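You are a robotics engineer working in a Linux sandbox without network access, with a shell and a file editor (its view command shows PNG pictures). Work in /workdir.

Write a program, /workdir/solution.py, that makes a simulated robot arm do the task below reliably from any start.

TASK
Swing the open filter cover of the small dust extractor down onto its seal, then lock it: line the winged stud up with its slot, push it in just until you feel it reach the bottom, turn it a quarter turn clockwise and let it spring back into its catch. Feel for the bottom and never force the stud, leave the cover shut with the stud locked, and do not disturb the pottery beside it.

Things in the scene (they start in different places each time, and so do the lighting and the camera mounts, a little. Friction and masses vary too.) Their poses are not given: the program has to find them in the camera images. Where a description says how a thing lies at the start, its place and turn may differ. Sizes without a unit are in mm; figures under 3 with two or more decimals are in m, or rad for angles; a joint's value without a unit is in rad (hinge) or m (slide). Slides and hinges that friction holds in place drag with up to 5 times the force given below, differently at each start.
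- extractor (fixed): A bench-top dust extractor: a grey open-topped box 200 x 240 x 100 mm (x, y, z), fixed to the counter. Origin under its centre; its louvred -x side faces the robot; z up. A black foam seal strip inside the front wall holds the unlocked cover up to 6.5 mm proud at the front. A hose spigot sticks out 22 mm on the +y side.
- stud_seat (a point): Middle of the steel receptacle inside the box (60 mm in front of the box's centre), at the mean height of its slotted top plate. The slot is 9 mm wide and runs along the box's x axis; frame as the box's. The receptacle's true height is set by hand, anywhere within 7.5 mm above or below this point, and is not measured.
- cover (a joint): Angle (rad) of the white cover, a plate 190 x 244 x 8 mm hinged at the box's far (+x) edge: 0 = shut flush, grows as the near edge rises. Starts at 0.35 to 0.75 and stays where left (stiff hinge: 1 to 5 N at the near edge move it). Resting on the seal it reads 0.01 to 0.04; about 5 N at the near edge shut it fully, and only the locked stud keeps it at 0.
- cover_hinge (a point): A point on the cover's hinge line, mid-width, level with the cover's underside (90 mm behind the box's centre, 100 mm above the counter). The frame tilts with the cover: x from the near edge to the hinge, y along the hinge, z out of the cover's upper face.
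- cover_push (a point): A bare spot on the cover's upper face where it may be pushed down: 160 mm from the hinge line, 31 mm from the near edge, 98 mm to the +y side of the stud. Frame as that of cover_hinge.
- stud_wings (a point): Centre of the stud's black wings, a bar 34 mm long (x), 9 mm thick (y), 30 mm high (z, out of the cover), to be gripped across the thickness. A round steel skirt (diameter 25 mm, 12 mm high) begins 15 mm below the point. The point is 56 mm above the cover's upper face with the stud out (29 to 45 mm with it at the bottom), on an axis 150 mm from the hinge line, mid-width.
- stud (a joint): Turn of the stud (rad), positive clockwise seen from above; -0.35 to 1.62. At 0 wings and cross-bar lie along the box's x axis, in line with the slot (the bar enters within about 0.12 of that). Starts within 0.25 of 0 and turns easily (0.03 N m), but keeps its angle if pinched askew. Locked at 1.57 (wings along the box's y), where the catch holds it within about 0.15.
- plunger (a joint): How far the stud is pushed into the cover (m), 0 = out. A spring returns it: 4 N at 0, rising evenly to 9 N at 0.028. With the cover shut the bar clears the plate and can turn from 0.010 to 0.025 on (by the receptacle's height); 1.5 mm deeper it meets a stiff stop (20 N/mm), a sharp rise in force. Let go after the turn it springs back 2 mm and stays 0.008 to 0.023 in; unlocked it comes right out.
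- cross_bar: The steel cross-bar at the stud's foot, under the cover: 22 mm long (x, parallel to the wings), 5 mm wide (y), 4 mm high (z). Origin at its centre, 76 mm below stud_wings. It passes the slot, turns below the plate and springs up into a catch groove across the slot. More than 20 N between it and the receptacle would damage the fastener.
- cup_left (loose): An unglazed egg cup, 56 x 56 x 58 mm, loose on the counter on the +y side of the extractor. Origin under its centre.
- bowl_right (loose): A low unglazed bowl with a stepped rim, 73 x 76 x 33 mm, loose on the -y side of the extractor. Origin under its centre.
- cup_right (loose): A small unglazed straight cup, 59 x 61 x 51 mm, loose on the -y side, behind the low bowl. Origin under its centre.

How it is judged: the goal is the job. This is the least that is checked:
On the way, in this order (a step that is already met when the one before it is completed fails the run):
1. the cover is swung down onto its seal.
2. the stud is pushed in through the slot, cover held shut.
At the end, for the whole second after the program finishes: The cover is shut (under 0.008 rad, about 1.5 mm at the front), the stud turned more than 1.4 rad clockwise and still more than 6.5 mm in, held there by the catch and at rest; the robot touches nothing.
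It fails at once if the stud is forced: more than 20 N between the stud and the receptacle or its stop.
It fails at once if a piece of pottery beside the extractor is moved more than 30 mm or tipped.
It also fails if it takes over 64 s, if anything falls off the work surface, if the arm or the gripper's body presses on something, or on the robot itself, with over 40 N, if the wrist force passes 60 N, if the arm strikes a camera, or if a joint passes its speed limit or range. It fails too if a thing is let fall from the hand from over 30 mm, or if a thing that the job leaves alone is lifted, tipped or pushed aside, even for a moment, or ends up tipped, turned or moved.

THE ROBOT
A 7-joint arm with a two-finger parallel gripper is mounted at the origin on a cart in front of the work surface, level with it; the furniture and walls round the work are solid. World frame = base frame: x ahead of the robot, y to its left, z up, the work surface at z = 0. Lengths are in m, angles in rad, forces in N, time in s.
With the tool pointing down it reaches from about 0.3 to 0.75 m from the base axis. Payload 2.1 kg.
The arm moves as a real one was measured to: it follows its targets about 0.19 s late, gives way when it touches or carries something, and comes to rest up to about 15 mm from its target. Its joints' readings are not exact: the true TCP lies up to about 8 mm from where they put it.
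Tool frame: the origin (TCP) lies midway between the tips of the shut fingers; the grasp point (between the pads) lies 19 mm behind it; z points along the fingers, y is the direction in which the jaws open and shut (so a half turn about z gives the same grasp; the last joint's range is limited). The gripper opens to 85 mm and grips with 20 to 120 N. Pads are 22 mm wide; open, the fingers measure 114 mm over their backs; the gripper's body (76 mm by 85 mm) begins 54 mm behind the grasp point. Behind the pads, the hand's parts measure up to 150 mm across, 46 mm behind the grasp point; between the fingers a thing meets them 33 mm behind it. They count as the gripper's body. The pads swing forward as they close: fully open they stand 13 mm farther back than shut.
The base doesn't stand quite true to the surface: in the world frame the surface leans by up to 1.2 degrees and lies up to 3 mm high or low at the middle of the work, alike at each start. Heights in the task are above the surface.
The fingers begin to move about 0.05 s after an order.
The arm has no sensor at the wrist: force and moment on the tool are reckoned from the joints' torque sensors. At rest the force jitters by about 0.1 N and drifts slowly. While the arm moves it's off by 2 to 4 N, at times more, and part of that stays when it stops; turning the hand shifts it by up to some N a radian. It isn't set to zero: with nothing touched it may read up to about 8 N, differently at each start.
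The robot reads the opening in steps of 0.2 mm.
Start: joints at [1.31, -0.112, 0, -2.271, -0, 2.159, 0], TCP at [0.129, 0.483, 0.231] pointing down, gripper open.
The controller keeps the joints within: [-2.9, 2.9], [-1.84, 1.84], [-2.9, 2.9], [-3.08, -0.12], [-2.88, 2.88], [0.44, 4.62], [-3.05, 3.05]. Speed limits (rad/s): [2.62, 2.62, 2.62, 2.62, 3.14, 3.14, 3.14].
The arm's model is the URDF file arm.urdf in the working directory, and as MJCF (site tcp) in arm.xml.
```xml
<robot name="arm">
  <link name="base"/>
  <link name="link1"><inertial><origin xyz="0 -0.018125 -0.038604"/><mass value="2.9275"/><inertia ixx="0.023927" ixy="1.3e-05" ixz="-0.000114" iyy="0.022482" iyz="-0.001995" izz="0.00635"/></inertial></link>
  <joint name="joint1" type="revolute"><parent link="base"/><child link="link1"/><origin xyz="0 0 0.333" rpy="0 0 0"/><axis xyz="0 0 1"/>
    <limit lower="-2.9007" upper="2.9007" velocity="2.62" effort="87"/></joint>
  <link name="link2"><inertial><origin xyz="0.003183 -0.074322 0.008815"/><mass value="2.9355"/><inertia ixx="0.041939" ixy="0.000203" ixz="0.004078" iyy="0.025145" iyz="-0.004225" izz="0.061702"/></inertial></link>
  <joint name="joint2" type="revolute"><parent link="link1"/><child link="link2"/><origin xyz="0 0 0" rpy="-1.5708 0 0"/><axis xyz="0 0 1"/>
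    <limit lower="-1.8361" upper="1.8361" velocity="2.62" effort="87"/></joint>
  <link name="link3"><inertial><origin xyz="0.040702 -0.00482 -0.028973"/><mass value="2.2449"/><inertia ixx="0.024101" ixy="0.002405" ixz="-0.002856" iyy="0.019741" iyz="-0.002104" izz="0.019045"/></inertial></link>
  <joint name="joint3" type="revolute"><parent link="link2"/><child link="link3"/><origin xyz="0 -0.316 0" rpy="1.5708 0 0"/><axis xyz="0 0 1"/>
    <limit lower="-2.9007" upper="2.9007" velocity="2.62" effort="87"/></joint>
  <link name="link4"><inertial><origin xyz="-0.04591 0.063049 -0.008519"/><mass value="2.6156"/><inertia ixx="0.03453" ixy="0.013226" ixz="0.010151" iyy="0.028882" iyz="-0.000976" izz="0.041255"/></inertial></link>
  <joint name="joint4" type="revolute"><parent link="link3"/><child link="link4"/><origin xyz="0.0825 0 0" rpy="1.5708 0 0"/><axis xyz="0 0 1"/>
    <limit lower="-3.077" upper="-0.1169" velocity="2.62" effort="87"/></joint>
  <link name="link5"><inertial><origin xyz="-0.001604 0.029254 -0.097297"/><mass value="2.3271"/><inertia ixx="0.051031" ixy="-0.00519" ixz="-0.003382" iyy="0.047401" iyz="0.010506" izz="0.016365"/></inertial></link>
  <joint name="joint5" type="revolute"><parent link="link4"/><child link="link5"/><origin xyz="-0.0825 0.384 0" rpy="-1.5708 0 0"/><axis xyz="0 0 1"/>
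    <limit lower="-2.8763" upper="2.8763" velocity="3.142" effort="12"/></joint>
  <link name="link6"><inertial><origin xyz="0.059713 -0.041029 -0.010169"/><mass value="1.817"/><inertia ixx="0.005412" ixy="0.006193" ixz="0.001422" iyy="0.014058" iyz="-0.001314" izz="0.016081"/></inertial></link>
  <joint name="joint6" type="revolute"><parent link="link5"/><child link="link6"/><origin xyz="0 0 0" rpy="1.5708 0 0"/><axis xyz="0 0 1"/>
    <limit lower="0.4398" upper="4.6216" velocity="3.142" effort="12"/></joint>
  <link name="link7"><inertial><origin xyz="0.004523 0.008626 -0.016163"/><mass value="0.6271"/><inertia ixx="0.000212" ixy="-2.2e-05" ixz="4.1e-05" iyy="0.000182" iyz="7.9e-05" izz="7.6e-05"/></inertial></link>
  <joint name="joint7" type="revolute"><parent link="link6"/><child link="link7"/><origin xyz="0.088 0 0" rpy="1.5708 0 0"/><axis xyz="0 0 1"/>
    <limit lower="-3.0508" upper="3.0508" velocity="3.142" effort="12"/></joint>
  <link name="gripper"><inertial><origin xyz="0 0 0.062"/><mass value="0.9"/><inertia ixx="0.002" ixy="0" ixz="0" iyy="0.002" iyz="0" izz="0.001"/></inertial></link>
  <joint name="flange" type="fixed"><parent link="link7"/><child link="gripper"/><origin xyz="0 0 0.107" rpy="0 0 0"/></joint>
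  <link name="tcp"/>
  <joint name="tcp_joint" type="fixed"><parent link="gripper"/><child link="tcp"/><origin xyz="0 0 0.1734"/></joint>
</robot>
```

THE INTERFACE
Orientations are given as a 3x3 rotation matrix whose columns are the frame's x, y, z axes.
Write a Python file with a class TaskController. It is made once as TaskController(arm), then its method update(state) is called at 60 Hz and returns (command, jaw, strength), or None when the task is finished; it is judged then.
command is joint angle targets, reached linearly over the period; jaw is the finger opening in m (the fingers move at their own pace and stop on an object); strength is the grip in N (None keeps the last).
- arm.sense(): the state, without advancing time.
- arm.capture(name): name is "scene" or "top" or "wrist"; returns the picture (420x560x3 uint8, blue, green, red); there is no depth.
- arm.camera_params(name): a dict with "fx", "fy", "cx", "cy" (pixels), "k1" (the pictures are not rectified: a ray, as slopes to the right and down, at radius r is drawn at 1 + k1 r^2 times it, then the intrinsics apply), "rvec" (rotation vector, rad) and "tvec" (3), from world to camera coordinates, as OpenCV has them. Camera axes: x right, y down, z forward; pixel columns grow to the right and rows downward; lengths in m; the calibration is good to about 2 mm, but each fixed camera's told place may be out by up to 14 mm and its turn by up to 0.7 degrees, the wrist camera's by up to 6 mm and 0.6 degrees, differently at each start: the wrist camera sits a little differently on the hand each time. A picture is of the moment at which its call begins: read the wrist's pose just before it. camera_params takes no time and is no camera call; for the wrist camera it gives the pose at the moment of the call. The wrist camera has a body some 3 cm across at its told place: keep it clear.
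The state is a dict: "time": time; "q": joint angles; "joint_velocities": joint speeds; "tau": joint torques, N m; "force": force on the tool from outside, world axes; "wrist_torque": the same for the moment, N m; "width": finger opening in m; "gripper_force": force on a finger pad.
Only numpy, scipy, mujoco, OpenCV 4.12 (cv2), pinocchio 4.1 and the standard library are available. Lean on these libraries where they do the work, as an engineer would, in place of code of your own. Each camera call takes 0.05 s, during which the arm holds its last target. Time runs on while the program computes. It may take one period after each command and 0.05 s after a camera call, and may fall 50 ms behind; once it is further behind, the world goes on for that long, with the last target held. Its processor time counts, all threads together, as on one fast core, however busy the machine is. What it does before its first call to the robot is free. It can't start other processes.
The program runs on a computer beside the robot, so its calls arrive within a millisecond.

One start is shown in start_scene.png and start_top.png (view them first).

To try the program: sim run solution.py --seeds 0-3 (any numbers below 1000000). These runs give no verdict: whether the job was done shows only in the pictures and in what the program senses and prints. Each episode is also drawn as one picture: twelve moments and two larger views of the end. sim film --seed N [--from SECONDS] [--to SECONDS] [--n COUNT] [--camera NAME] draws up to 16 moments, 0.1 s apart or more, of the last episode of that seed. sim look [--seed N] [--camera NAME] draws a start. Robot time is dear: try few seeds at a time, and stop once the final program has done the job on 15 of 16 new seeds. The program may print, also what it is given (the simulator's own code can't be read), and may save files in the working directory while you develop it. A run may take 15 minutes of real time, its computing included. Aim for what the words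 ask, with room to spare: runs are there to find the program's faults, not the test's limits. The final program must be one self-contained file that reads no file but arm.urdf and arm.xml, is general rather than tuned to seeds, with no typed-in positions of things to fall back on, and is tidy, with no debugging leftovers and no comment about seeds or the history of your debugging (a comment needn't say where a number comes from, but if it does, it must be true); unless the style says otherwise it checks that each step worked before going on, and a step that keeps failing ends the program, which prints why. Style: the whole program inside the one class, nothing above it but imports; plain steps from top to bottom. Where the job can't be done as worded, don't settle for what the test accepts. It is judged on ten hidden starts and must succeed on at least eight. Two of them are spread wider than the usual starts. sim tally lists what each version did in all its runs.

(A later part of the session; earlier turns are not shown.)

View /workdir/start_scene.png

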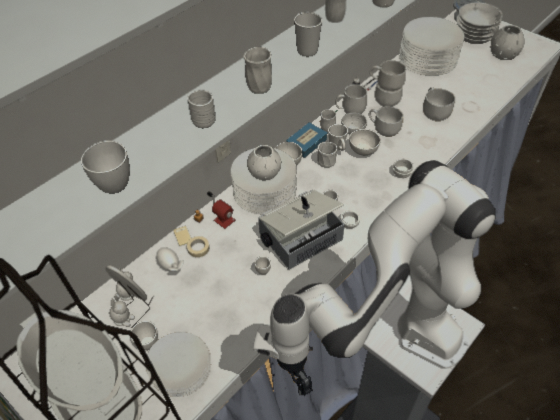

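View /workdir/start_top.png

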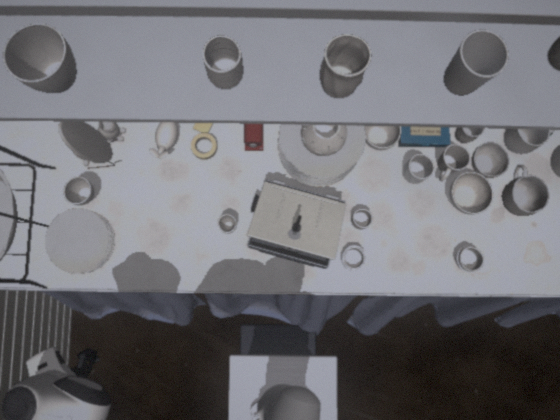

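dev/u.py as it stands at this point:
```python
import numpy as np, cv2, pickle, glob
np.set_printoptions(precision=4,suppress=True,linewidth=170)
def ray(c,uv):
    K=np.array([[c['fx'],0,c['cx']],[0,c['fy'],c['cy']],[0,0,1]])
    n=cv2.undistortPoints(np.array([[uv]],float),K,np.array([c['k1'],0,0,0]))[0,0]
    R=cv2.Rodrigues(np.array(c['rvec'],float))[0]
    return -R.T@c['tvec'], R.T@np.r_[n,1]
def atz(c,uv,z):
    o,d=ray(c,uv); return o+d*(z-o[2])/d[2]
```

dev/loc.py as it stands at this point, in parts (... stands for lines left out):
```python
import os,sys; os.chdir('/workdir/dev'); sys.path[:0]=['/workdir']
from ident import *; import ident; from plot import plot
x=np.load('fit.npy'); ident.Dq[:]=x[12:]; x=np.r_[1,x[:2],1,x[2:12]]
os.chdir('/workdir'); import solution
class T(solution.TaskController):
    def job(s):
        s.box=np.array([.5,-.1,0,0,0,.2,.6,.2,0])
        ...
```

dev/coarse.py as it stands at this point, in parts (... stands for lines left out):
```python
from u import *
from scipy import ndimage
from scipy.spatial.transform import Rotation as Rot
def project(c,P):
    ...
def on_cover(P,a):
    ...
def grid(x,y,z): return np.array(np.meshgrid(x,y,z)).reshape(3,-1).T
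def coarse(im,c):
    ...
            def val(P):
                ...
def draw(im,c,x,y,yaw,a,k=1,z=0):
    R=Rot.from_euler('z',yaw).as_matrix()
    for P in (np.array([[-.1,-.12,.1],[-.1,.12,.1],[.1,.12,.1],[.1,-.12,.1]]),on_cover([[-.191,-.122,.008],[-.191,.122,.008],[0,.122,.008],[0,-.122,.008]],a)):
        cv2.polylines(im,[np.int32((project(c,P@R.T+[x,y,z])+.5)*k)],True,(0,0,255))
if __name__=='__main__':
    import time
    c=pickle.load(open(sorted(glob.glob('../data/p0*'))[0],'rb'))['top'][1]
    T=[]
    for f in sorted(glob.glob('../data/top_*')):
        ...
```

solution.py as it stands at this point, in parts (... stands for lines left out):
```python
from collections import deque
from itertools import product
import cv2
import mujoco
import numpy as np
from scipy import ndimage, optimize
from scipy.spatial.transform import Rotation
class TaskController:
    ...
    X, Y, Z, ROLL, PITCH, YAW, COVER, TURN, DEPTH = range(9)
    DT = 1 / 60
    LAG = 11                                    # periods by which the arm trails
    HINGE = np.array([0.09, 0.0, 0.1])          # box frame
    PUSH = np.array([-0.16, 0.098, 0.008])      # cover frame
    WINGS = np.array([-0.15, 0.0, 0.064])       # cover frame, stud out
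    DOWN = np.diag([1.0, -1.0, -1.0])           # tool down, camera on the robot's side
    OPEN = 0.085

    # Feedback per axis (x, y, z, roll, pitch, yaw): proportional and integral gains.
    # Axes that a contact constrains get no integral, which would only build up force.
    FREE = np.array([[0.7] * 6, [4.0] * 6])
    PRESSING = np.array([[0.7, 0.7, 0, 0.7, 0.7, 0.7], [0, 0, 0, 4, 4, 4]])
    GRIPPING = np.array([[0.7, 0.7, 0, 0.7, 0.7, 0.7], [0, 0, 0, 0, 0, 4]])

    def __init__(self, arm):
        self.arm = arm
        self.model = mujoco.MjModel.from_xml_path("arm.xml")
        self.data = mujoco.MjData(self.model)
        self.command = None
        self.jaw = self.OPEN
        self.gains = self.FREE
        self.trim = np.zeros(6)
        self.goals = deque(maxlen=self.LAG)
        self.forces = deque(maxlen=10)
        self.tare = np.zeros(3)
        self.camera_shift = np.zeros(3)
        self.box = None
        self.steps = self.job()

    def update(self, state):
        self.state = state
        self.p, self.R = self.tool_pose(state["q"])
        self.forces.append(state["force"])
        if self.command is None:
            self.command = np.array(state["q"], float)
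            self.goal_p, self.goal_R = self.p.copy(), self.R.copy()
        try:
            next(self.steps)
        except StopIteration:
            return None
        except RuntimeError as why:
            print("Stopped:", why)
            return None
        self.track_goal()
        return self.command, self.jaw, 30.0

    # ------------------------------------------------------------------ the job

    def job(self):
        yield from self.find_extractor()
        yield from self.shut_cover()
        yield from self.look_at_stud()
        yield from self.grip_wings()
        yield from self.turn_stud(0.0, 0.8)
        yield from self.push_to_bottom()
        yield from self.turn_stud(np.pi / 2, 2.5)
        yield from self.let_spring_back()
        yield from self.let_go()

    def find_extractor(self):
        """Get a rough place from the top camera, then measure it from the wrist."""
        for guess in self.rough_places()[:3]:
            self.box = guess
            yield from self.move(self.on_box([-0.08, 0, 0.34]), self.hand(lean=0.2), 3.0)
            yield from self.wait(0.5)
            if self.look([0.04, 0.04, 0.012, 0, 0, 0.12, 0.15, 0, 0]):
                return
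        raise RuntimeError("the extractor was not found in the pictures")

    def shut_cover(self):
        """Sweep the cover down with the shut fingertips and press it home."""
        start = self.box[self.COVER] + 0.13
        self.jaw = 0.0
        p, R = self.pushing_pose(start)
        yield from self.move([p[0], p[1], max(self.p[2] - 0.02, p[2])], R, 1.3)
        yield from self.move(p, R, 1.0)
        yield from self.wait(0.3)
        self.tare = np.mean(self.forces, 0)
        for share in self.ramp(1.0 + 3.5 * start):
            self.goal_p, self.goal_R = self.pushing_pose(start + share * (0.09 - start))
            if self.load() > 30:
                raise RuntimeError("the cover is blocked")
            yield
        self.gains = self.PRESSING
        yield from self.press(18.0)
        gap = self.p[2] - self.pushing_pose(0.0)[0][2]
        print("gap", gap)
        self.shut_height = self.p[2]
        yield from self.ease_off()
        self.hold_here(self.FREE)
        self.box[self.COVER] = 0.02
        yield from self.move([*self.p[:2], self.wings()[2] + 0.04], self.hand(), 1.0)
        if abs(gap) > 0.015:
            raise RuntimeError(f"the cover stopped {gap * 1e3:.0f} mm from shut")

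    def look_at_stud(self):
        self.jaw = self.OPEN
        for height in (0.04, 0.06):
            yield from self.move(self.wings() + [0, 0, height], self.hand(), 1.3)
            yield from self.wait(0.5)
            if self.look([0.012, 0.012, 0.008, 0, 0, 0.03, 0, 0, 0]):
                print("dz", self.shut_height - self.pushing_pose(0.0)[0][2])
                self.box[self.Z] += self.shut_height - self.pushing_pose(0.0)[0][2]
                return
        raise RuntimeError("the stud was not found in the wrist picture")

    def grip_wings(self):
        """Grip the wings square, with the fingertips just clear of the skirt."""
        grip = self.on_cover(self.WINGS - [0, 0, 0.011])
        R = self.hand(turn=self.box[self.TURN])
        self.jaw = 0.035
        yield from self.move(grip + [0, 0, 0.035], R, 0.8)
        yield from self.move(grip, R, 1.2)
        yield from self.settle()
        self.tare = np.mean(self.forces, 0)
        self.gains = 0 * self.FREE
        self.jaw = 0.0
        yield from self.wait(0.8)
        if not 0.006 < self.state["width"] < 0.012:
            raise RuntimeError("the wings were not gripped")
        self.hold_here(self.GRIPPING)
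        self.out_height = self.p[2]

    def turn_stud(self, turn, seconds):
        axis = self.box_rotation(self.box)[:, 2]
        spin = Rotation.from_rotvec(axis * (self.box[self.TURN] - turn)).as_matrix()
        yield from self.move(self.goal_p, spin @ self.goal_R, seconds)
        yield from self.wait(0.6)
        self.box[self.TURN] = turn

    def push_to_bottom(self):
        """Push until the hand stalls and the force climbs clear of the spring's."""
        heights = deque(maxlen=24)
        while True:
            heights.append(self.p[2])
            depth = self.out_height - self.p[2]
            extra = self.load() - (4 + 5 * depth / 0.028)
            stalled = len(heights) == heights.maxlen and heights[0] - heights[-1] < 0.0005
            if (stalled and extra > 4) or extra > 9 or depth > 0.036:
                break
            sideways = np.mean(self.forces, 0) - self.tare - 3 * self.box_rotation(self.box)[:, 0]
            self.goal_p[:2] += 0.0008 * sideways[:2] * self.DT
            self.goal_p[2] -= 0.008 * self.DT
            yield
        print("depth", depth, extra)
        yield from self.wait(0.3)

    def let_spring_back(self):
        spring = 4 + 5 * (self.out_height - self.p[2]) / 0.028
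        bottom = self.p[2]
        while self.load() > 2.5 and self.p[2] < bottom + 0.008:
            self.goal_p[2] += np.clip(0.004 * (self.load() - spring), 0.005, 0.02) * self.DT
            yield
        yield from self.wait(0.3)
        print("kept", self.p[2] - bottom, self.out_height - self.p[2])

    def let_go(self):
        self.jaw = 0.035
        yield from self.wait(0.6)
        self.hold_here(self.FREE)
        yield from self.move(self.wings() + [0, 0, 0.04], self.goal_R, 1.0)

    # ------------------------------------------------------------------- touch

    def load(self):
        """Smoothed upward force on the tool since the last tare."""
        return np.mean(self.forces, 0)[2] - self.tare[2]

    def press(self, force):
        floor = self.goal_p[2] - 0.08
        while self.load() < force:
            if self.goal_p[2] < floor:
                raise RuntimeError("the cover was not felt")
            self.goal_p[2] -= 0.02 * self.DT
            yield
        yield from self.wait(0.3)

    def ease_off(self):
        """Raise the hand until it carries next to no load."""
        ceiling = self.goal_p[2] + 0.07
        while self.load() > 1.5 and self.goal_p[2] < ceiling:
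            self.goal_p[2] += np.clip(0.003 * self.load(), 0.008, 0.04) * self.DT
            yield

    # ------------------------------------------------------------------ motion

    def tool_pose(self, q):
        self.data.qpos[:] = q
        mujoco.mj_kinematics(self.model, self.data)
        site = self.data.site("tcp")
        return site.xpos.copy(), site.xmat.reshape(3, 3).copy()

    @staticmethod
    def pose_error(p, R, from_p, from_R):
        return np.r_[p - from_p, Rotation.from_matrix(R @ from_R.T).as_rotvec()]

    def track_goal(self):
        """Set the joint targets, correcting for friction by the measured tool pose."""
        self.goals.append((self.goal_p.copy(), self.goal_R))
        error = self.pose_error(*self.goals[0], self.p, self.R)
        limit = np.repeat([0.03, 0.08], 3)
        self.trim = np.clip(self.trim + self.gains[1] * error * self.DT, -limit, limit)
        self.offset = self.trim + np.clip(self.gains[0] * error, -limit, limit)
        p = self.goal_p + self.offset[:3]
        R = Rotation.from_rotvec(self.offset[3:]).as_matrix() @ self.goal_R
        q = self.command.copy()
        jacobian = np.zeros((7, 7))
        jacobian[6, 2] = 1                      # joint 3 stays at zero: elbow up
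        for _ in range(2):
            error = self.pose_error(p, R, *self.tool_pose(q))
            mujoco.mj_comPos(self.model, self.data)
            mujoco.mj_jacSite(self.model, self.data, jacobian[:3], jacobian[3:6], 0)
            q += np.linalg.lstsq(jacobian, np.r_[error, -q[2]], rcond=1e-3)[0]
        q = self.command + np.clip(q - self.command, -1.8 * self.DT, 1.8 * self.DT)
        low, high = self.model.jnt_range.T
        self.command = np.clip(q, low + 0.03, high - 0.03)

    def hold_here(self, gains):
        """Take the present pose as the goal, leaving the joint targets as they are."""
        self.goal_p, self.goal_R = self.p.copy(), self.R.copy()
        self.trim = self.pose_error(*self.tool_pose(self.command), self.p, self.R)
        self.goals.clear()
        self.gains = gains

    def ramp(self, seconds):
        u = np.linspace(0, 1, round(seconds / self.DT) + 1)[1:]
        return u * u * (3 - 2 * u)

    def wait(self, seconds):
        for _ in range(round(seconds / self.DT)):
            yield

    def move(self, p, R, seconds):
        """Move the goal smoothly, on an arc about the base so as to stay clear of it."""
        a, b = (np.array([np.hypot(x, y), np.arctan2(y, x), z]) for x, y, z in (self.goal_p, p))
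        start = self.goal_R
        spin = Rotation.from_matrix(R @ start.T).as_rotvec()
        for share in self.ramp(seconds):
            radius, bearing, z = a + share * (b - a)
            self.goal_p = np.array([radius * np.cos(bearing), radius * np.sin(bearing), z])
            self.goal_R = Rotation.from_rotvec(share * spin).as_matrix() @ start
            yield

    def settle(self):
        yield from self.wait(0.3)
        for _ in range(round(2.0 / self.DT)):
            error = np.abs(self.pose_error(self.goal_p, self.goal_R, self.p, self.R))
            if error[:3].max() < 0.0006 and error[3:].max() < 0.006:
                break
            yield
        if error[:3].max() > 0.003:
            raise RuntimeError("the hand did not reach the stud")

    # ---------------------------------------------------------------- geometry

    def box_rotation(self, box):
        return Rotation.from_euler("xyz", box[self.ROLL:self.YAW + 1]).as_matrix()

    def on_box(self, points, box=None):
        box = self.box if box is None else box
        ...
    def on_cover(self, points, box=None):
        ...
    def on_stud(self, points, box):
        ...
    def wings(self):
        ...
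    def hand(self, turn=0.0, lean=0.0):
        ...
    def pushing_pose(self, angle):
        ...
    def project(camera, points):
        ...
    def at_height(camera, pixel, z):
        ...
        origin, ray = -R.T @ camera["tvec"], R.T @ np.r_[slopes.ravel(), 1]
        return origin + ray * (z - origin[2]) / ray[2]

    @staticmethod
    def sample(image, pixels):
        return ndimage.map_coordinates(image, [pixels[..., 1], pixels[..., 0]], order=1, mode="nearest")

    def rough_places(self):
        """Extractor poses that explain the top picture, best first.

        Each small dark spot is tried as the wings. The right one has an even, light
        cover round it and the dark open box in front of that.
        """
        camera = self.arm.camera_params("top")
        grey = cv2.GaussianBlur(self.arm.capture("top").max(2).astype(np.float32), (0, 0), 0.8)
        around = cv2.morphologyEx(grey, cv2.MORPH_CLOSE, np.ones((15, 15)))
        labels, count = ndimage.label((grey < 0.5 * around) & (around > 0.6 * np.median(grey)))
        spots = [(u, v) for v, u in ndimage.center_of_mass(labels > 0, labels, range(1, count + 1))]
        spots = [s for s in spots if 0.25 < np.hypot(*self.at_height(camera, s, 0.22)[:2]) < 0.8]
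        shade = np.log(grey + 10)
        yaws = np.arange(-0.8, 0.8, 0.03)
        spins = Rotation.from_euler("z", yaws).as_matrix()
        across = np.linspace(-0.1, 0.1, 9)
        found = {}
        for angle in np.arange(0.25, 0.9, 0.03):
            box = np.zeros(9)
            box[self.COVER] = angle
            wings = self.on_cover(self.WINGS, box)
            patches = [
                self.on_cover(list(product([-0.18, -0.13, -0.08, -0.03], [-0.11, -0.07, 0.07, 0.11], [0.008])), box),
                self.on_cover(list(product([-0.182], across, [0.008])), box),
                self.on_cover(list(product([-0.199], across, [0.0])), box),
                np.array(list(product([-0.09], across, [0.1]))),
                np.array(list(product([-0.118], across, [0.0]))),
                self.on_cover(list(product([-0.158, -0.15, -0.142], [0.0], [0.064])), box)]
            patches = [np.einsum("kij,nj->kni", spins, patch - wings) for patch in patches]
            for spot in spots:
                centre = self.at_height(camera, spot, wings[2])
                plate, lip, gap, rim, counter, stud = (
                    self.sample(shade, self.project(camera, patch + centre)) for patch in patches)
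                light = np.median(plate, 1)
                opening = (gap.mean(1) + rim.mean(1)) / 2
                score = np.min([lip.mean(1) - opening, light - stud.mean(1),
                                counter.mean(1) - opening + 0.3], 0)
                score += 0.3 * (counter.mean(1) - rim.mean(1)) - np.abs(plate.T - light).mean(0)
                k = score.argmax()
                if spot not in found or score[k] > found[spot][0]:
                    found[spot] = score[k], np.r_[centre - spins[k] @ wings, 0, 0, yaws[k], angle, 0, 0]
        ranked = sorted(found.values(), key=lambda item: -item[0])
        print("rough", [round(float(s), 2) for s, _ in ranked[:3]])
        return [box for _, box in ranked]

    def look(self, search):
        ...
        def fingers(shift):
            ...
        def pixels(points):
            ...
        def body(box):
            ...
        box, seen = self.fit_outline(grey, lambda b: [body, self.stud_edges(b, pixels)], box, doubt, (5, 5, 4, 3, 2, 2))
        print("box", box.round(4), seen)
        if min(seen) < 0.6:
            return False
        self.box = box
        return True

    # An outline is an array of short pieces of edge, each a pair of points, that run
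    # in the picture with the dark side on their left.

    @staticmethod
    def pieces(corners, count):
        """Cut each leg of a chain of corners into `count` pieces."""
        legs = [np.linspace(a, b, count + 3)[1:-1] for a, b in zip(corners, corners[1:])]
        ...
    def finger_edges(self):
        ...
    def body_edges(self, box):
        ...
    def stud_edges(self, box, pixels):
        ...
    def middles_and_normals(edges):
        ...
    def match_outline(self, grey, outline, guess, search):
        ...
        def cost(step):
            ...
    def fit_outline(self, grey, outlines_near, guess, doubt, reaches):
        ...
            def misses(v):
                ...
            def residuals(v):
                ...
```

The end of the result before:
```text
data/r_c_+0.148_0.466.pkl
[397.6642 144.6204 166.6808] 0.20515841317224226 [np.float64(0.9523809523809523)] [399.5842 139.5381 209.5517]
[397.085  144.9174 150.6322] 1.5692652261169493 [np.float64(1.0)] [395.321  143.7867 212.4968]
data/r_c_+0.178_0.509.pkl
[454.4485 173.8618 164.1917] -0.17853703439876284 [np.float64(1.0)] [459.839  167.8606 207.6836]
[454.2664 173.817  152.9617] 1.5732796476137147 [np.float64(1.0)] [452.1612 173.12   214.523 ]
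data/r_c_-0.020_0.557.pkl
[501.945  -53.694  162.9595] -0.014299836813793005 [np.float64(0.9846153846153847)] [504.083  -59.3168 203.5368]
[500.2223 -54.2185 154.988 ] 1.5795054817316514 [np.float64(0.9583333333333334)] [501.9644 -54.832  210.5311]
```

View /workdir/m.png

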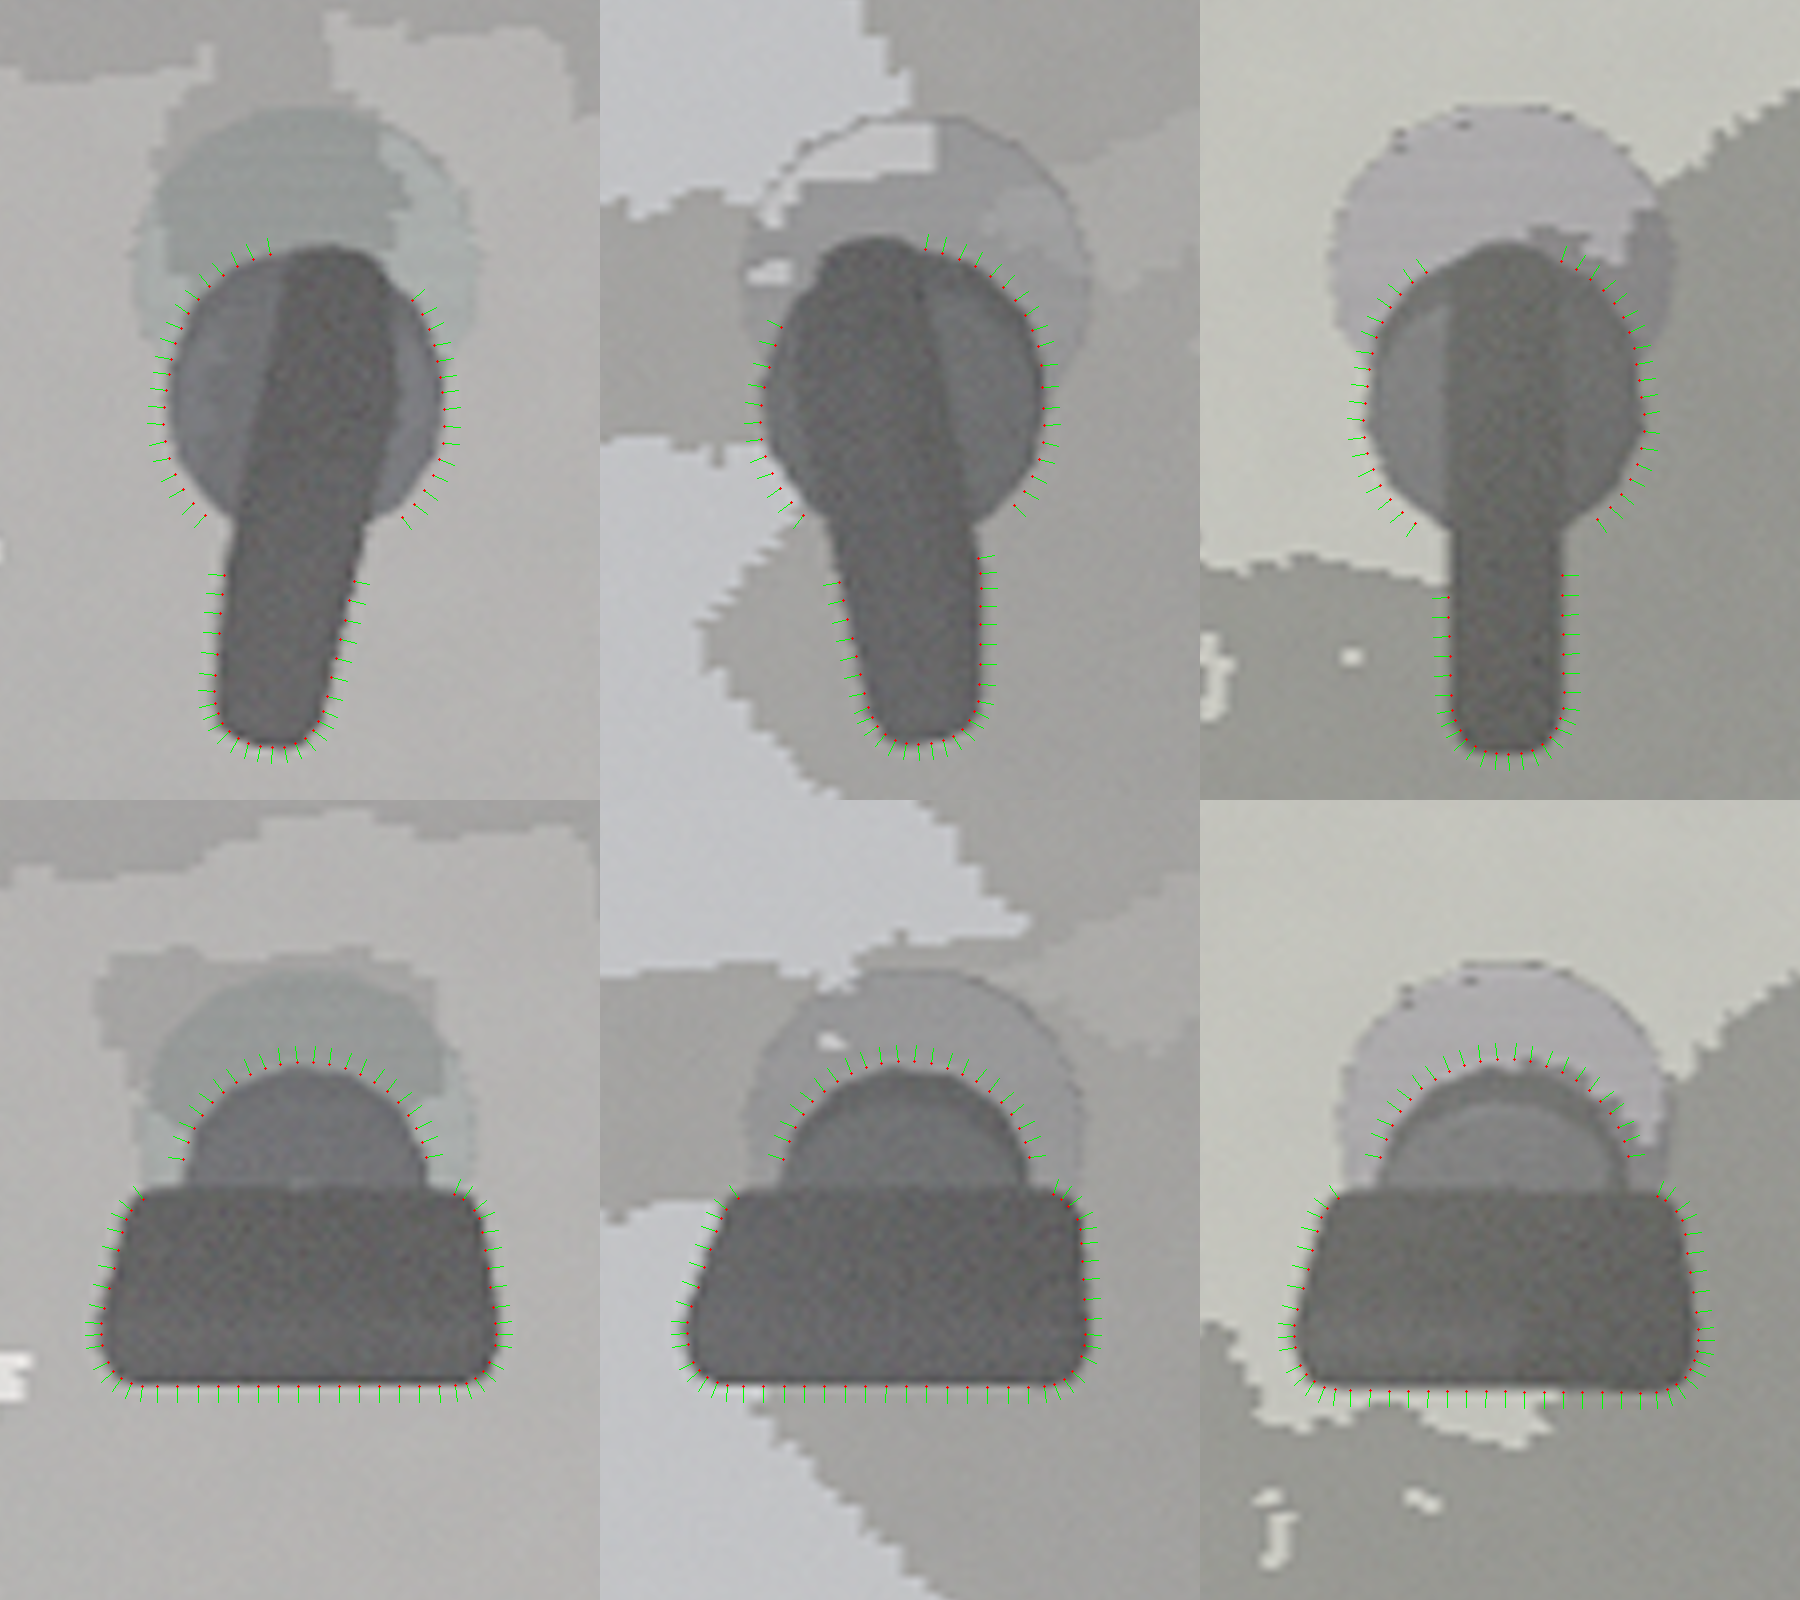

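```bash
cd /workdir; python3 - <<'E'
s=open('solution.py').read()
a=s.index("    def update(self, state):"); b=s.index("    # ------------------------------------------------------------------ motion")
s=s[:a]+'''    def update(self, state):
        self.state = state
        self.p, self.R = self.tool_pose(state["q"])
        self.forces.append(state["force"])
        if self.command is None:
            self.command = np.array(state["q"], float)
            self.hold_here(self.FREE)
        try:
            next(self.steps)
        except StopIteration:
            return None
        self.track_goal()
        return self.command, self.jaw, self.GRIP

    # ------------------------------------------------------------------ the job

    def job(self):
        try:
            yield from self.find_extractor()
            yield from self.shut_cover()
            try:
                yield from self.lock_stud()
            except RuntimeError as why:
                print(f"Trying the stud again: {why}.")
                yield from self.let_go()
                yield from self.lock_stud()
            yield from self.let_go()
            yield from self.check_wings()
            yield from self.check_cover()
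            print("Done: the cover is shut and the stud is locked.")
        except RuntimeError as why:
            print(f"Stopped: {why}.")
            yield from self.let_go()

    def find_extractor(self):
        """Get a rough place from the top camera, then measure it from the wrist."""
        self.box = self.rough_place()
        for viewpoint, seconds in (([-0.08, 0, 0.34], 3.0), ([-0.06, 0.02, 0.37], 1.0)):
            yield from self.move(self.on_box(viewpoint), self.hand(lean=0.2), seconds)
            yield from self.wait(0.5)
            if self.measure_box([0.045, 0.045, 0.012, 0, 0, 0.12, 0.15, 0, 0], 0.1):
                return
        raise RuntimeError("the wrist camera does not see the extractor")

    def shut_cover(self):
        """Sweep the cover down with the shut fingertips and press it home."""
        start = self.box[self.COVER] + 0.13
        self.jaw = 0.0
        p, R = self.pushing_pose(start)
        yield from self.move([*p[:2], self.p[2] - 0.02], R, 1.2)
        yield from self.move(p, R, 1.0)
        yield from self.zero_force()
        for share in self.ramp(1.0 + 3.5 * start):
            self.goal_p, self.goal_R = self.pushing_pose(start + share * (0.1 - start))
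            if np.linalg.norm(self.load()) > 35:
                raise RuntimeError("the cover is blocked")
            yield
        self.shut_height = yield from self.press_cover(16.0)
        if abs(self.shut_height - self.pushing_pose(0.0)[0][2]) > 0.018:
            raise RuntimeError("the cover did not come down onto its seal")
        self.box[self.COVER] = 0.02

    def lock_stud(self):
        yield from self.find_wings()
        yield from self.grip_wings()
        yield from self.turn_stud(0.0, 0.7)
        holding = yield from self.push_to_bottom()
        yield from self.turn_stud(np.pi / 2, 2.5, holding)
        caught = yield from self.let_spring_back()
        if not caught:
            yield from self.turn_stud(0.0, 1.5)
            raise RuntimeError("the catch did not hold the stud")

    def find_wings(self):
        """Measure the stud from close above. Its height is known better by touch."""
        self.jaw = self.OPEN
        for height in (0.04, 0.06):
            yield from self.move(self.wings() + [0, 0, height], self.hand(), 1.2)
            yield from self.wait(0.5)
            if self.measure_box([0.012, 0.012, 0.008, 0, 0, 0.03, 0, 0, 0], 0.003):
                self.box[self.Z] += self.shut_height - self.pushing_pose(0.0)[0][2]
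                return
        raise RuntimeError("the wrist camera does not see the stud")

    def grip_wings(self):
        """Grip the wings square, with the fingertips clear of the skirt."""
        grip = self.on_cover(self.WINGS - [0, 0, 0.009])
        R = self.hand(turn=self.box[self.TURN])
        self.jaw = self.AJAR
        yield from self.move(grip + [0, 0, 0.035], R, 0.7)
        yield from self.move(grip, R, 1.2)
        yield from self.settle()
        yield from self.zero_force()
        self.hold_here(0 * self.FREE)
        for share in self.ramp(0.7):
            self.jaw = (1 - share) * self.AJAR
            yield
        if not 0.006 < self.state["width"] < 0.012:
            raise RuntimeError("the wings were not gripped")
        self.hold_here(self.GRIPPING)
        self.out_height = self.p[2]

    def turn_stud(self, turn, seconds, holding=None):
        """Turn the gripped stud to `turn`, keeping the push at `holding` if given."""
        axis = self.box_rotation(self.box)[:, 2]
        start, sweep = self.goal_R, turn - self.box[self.TURN]
        for share in np.r_[self.ramp(seconds), np.ones(30)]:
            self.goal_R = Rotation.from_rotvec(-share * sweep * axis).as_matrix() @ start
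            if holding is not None:
                self.goal_p[2] += 0.0015 * (self.load()[2] - holding) * self.DT
            if abs(self.error[5]) > 0.08:
                raise RuntimeError("the stud will not turn")
            yield
        self.box[self.TURN] = turn

    def push_to_bottom(self):
        """Push until the hand stalls and the force climbs clear of the spring's.

        A light pull towards the near edge helps the spring to hold the cover shut.
        Gives the force that keeps the stud at the bottom.
        """
        pull = 5 * self.box_rotation(self.box)[:2, 0]
        heights = deque(maxlen=24)
        while self.depth() < 0.036:
            heights.append(self.p[2])
            load = self.load()
            extra = load[2] - self.spring_force()
            stalled = len(heights) == heights.maxlen and heights[0] - heights[-1] < 0.0005
            if (stalled and extra > 3.5) or extra > 9:
                if self.depth() < 0.0095:
                    raise RuntimeError("the cross-bar missed the slot")
                return load[2] + 1
            self.goal_p += np.r_[0.0008 * (load[:2] - pull), -0.008] * self.DT
            yield
        raise RuntimeError("the bottom was not felt")

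    def let_spring_back(self):
        """Rise with the stud; True if the catch takes the spring's force off the hand."""
        bottom, riding = self.p[2], None
        for _ in range(round(8 / self.DT)):
            rise, load = self.p[2] - bottom, self.load()[2]
            if rise > 0.007:
                return False
            if riding is None and rise > 0.0015:
                riding = min(load, self.spring_force())
            if riding is not None and load < riding - 3.5:
                return self.depth() > 0.0065
            if load < -4:
                break
            self.goal_p[2] += np.clip(0.004 * (load - self.spring_force()), 0.005, 0.02) * self.DT
            yield
        raise RuntimeError("the stud did not spring back")

    def let_go(self):
        """Open the fingers and rise clear of the stud."""
        if self.box is None:
            return
        self.jaw = max(self.jaw, self.AJAR)
        yield from self.wait(0.4)
        self.hold_here(self.FREE)
        yield from self.move([*self.p[:2], max(self.p[2], self.wings()[2] + 0.04)], self.R, 0.9)

    def check_wings(self):
        """See that the wings have stayed across the box."""
        self.jaw = self.OPEN
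        yield from self.wait(0.6)
        grey, pixels = self.wrist_view()
        guess = self.box.copy()
        guess[self.DEPTH] = self.locked_depth
        doubt = np.array([0.003, 0.003, 0, 0, 0, 0, 0, 0.3, 0.005]) + 1e-5
        box, (seen,) = self.fit_outline(grey, lambda b: [self.stud_edges(b, pixels)], guess, doubt, (6, 4, 2, 2))
        if seen < 0.6 or box[self.TURN] < 1.42:
            raise RuntimeError("the wings are not seen lying across the box")

    def check_cover(self):
        """Touch the cover again: it must be as low as when it was pressed home."""
        self.jaw = 0.0
        p, R = self.pushing_pose(0.06)
        yield from self.move([*p[:2], self.p[2]], R, 1.6)
        yield from self.move(p, R, 1.1)
        yield from self.zero_force()
        height = yield from self.press_cover(9.0)
        if height - self.shut_height > 0.0013:
            raise RuntimeError("the locked cover is not shut")

    # ------------------------------------------------------------------- touch

    def zero_force(self):
        yield from self.wait(0.35)
        self.tare = np.mean(self.forces, 0)

    def load(self):
        """Smoothed force on the tool since it was zeroed."""
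        return np.mean(self.forces, 0) - self.tare

    def depth(self):
        return self.out_height - self.p[2]

    def spring_force(self):
        return 4 + 5 * self.depth() / 0.028

    def press_cover(self, force):
        """Press down with `force` and rise clear again; gives the height reached."""
        self.gains = self.PRESSING
        top = self.goal_p[2]
        while self.load()[2] < force:
            if self.goal_p[2] < top - 0.07:
                raise RuntimeError("the cover was not felt")
            self.goal_p[2] -= 0.02 * self.DT
            yield
        yield from self.wait(0.3)
        height = self.p[2]
        while self.load()[2] > 4 and self.goal_p[2] < top + 0.02:
            self.goal_p[2] += 0.035 * self.DT
            yield
        self.hold_here(self.FREE)
        yield from self.move([*self.p[:2], height + 0.1], self.hand(), 1.0)
        return height

'''+s[b:]
s=s.replace("""                return self.depth() > 0.0065""","""                self.locked_depth = self.depth()
                return self.locked_depth > 0.0065""")
s=s.replace("    OPEN = 0.085\n","    OPEN, AJAR = 0.085, 0.035                   # jaw openings\n    GRIP = 35.0\n")
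s=s.replace("""        self.box = None
""","""        self.box = None
        self.shut_height = None                 # of the fingertips on the shut cover
        self.out_height = None                  # of the hand on the stud, not yet pushed
        self.locked_depth = None
""").replace("        self.trim = np.zeros(6)\n","        self.error = np.zeros(6)\n        self.trim = np.zeros(6)\n")
s=s.replace("""        error = self.pose_error(*self.goals[0], self.p, self.R)
""","""        self.error = self.pose_error(*self.goals[0], self.p, self.R)
""").replace("self.gains[1] * error","self.gains[1] * self.error").replace("self.gains[0] * error","self.gains[0] * self.error").replace("self.offset","offset")
a=s.index("    def settle(self):"); b=s.index("    # ---------------------------------------------------------------- geometry")
s=s[:a]+'''    def settle(self):
        yield from self.wait(0.2)
        for _ in range(round(1.5 / self.DT)):
            if np.all(np.abs(self.error) < [0.0008, 0.0008, 0.002, 0.008, 0.008, 0.008]):
                return
            yield
        if np.abs(self.error[:3]).max() > 0.003:
            raise RuntimeError("the hand did not reach the stud")

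'''+s[b:]
s=s.replace('''    def rough_places(self):
        """Extractor poses that explain the top picture, best first.''','''    def rough_place(self):
        """The extractor's pose that best explains the top picture.''')
s=s.replace("        found = {}\n","        best_score, best = 0.2, None\n")
a=s.index("                if spot not in found"); b=s.index("    # An outline is an array")
s=s[:a]+'''                if score[k] > best_score:
                    best_score = score[k]
                    best = np.r_[centre - spins[k] @ wings, 0, 0, yaws[k], angle, 0, 0]
        if best is None:
            raise RuntimeError("the top camera does not see the extractor")
        return best

    def wrist_view(self):
        """A wrist picture, and a function from world points to its pixels.

        The open fingertips show where the camera really sits on the hand.
        """
        p, R = self.tool_pose(self.arm.sense()["q"])
        told = self.arm.camera_params("wrist")
        grey = cv2.cvtColor(self.arm.capture("wrist"), cv2.COLOR_BGR2GRAY).astype(np.float32)
        pads = self.finger_edges()

        def fingers(shift):
            return self.project(told, (pads - shift) @ R.T + p)

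        shift = self.match_outline(grey, fingers, self.camera_shift, np.full(3, 0.01))
        shift, (seen,) = self.fit_outline(grey, lambda _: [fingers], shift, np.full(3, 0.01), (3, 2, 2))
        if seen > 0.7:
            self.camera_shift = shift
        return grey, lambda points: self.project(told, points - R @ self.camera_shift)

    def measure_box(self, search, cover_doubt):
        """Measure `box` in a wrist picture, up to `search` from its present value."""
        grey, pixels = self.wrist_view()

        def body(box):
            return pixels(self.body_edges(box))

        box = self.match_outline(grey, body, self.box, np.array(search))
        doubt = np.array([0.02, 0.02, 0.01, 0.006, 0.006, 0.05, cover_doubt, 0.5, 1e-5])
        box, seen = self.fit_outline(grey, lambda b: [body, self.stud_edges(b, pixels)], box, doubt, (5, 5, 4, 3, 2, 2))
        if min(seen) < 0.6:
            return False
        self.box = box
        return True

'''+s[b:]
open('solution.py','w').write(s)

t=open('dev/tail.py').read()
t=t[:t.index("    def grip_wings")]+'''    def fit_outline(s,g,near,guess,*a):
        v,seen=super().fit_outline(g,near,guess,*a)
        if len(v)>3 or seen[0]<.9: print(' fit',' '.join('%.4f'%x for x in v),'seen',np.round(seen,2))
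        return v,seen
    def press_cover(s,f):
        h=yield from super().press_cover(f)
        print(' press %.4f vs model %.1f mm'%(h,1e3*(h-s.pushing_pose(0.)[0][2]))); return h
    def push_to_bottom(s):
        h=yield from super().push_to_bottom()
        s.bot=s.depth(); print(' bottom %.1f mm hold %.1f spring %.1f'%(1e3*s.depth(),h,s.spring_force())); return h
    def let_spring_back(s):
        h=yield from super().let_spring_back()
        ex=max(l['force'][2]-l['tare'][2] for l in s.log if l['tag'] in('turn_stu','push_to_'))-(4+5*s.bot/.028)
        print(' rose %.1f kept %.1f'%(1e3*(s.bot-s.depth()),1e3*s.depth()),h,'peak over spring %.1f'%ex); return h
'''
open('dev/tail.py','w').write(t)
E
for s in $(seq 34 81); do f=$(sim look --seed $s --camera top | cut -d' ' -f2); mv $f data/top_$s.png; done
cat > dev/rt.py <<'E'
import os,sys; os.chdir('/workdir'); sys.path[:0]=['/workdir/dev']
from u import *; from coarse import draw
src=open('solution.py').read().replace("                if score[k] > best_score:","                self.S[spot]=max(self.S.get(spot,-9),score[k])\n                if score[k] > best_score:")
G={}; exec(src,G)
cam=pickle.load(open(sorted(glob.glob('data/p0*'))[0],'rb'))['top'][1]
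class A:
    def camera_params(s,n): return cam
    def capture(s,n): return s.im
c=G['TaskController'](A()); T=[]
for f in sorted(glob.glob('data/top_*')):
    c.arm.im=im=cv2.imread(f); c.S={}; b=c.rough_place(); S=sorted(c.S.values())[::-1]; print(f[9:11],np.round(S[:2],2),b[[0,1,5,6]])
    draw(im,cam,b[0],b[1],b[5],b[6]); T.append(im[135:305,160:420])
cv2.imwrite('m.png',np.vstack([np.hstack(T[i:i+8]) for i in range(0,72,8)]))
E
python3 dev/rt.py
```

View /workdir/m.png

```text
10 [0.95 0.4 ] [ 0.5458 -0.0419 -0.2     0.49  ]
11 [1.72 0.61] [ 0.4644 -0.0343 -0.32    0.37  ]
12 [1.68 0.25] [ 0.5409  0.2011 -0.17    0.43  ]
13 [0.68 0.32] [ 0.4405  0.139  -0.14    0.37  ]
14 [1.45 0.5 ] [ 0.5161 -0.0274  0.22    0.58  ]
15 [0.88 0.5 ] [ 0.4829  0.1733 -0.11    0.55  ]
16 [1.33 0.61] [ 0.4951 -0.1146  0.07    0.52  ]
17 [1.23 0.33] [ 0.5467 -0.0795 -0.08    0.34  ]
18 [1.24 0.29] [ 0.4824  0.0576 -0.14    0.67  ]
19 [1.17 0.23] [ 0.4946  0.1743 -0.11    0.43  ]
20 [1.44 0.36] [ 0.5095 -0.0233 -0.17    0.46  ]
21 [0.87 0.46] [ 0.4989  0.0796 -0.26    0.55  ]
22 [1.72 0.39] [ 0.4822 -0.1309  0.1     0.46  ]
23 [1.44 0.17] [ 0.4523  0.1681 -0.05    0.55  ]
24 [1.28 0.7 ] [ 0.4821 -0.1329 -0.05    0.49  ]
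25 [0.9  0.29] [ 0.4633 -0.1813 -0.14    0.31  ]
26 [1.   0.43] [ 0.4474 -0.0571 -0.02    0.64  ]
27 [1.17 0.5 ] [0.502  0.0409 0.04   0.64  ]
28 [1.74 0.47] [ 0.5244  0.2176 -0.08    0.34  ]
29 [1.54 0.41] [ 0.4973  0.0307 -0.32    0.34  ]
30 [1.02 0.48] [ 0.4623 -0.0875 -0.23    0.61  ]
31 [1.03 0.68] [ 0.5411 -0.0876 -0.05    0.52  ]
32 [1.13 0.22] [ 0.5133  0.1261 -0.35    0.58  ]
33 [1.19 0.6 ] [ 0.4624 -0.0871 -0.02    0.52  ]
34 [1.09 0.39] [ 0.5212  0.0918 -0.08    0.46  ]
35 [1.02 0.26] [ 0.4996 -0.0016  0.25    0.34  ]
36 [0.95 0.34] [ 0.4747 -0.0171 -0.23    0.55  ]
37 [1.77 0.62] [0.5147 0.0357 0.07   0.4   ]
38 [0.93 0.54] [ 0.4207 -0.1464 -0.05    0.7   ]
39 [1.36 0.48] [ 0.4993  0.0285 -0.17    0.52  ]
40 [1.08 0.48] [ 0.4846 -0.0173 -0.32    0.58  ]
41 [0.97 0.41] [ 0.4361 -0.0302 -0.05    0.67  ]
42 [1.01 0.3 ] [ 0.5099 -0.003   0.07    0.34  ]
43 [1.47 0.54] [ 0.4924 -0.1483  0.16    0.52  ]
44 [1.16 0.51] [ 0.5048 -0.1271 -0.02    0.28  ]
45 [0.88 0.74] [ 0.4409  0.0089 -0.26    0.55  ]
46 [1.28 0.34] [ 0.5506 -0.106   0.07    0.67  ]
47 [1.08 0.42] [ 0.4315  0.1409 -0.08    0.7   ]
48 [1.31 0.59] [ 0.4589  0.1298 -0.02    0.52  ]
49 [1.17 0.39] [ 0.5061 -0.037  -0.11    0.58  ]
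50 [1.75 0.55] [ 0.507   0.0694 -0.23    0.37  ]
51 [1.32 0.47] [ 0.548  -0.0253 -0.2     0.61  ]
52 [1.36 0.1 ] [ 0.5191  0.112  -0.23    0.52  ]
53 [1.06 0.49] [ 0.4886 -0.1241 -0.23    0.61  ]
54 [0.93 0.32] [ 0.4426  0.0999 -0.14    0.34  ]
55 [1.63 0.53] [ 0.4922  0.1864 -0.14    0.49  ]
56 [1.41 0.56] [ 0.4817 -0.0816  0.07    0.49  ]
57 [1.74 0.39] [ 0.4359  0.0764 -0.11    0.49  ]
58 [0.81 0.24] [ 0.5135 -0.0016 -0.29    0.61  ]
59 [1.51 0.41] [0.4391 0.123  0.19   0.37  ]
60 [1.24 0.3 ] [ 0.4612 -0.1107 -0.17    0.64  ]
61 [1.26 0.25] [ 0.5165  0.1052 -0.17    0.49  ]
62 [1.29 0.58] [0.4547 0.1246 0.01   0.58  ]
63 [1.02 0.32] [ 0.4882  0.1956 -0.14    0.34  ]
64 [0.97 0.41] [ 0.4571  0.092  -0.29    0.64  ]
65 [1.32 0.13] [ 0.4971  0.1342 -0.2     0.67  ]
66 [1.46 0.48] [0.481  0.0082 0.01   0.55  ]
67 [1.47 0.62] [ 0.471  -0.0526  0.07    0.49  ]
68 [0.71 0.41] [ 0.431   0.0038 -0.23    0.67  ]
69 [0.96 0.34] [ 0.4727 -0.0597 -0.02    0.64  ]
70 [1.17 0.21] [ 0.4991  0.0463 -0.2     0.4   ]
71 [0.87 0.36] [ 0.474  -0.0569  0.04    0.37  ]
72 [0.89 0.31] [ 0.5295 -0.0955 -0.26    0.58  ]
73 [1.8  0.54] [ 0.5032 -0.021   0.25    0.37  ]
74 [1.42 0.5 ] [0.5379 0.0049 0.07   0.52  ]
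75 [0.8  0.42] [ 0.4464 -0.0767 -0.23    0.64  ]
76 [1.63 0.54] [0.4929 0.0288 0.13   0.37  ]
77 [1.76 0.56] [ 0.5066 -0.0113 -0.26    0.4   ]
78 [1.2  0.46] [ 0.5062  0.0171 -0.14    0.55  ]
79 [0.96 0.08] [ 0.5133 -0.0802 -0.32    0.34  ]
80 [1.21 0.49] [ 0.4923 -0.0568 -0.02    0.55  ]
81 [1.03 0.35] [ 0.5013 -0.0788 -0.23    0.46  ]
```

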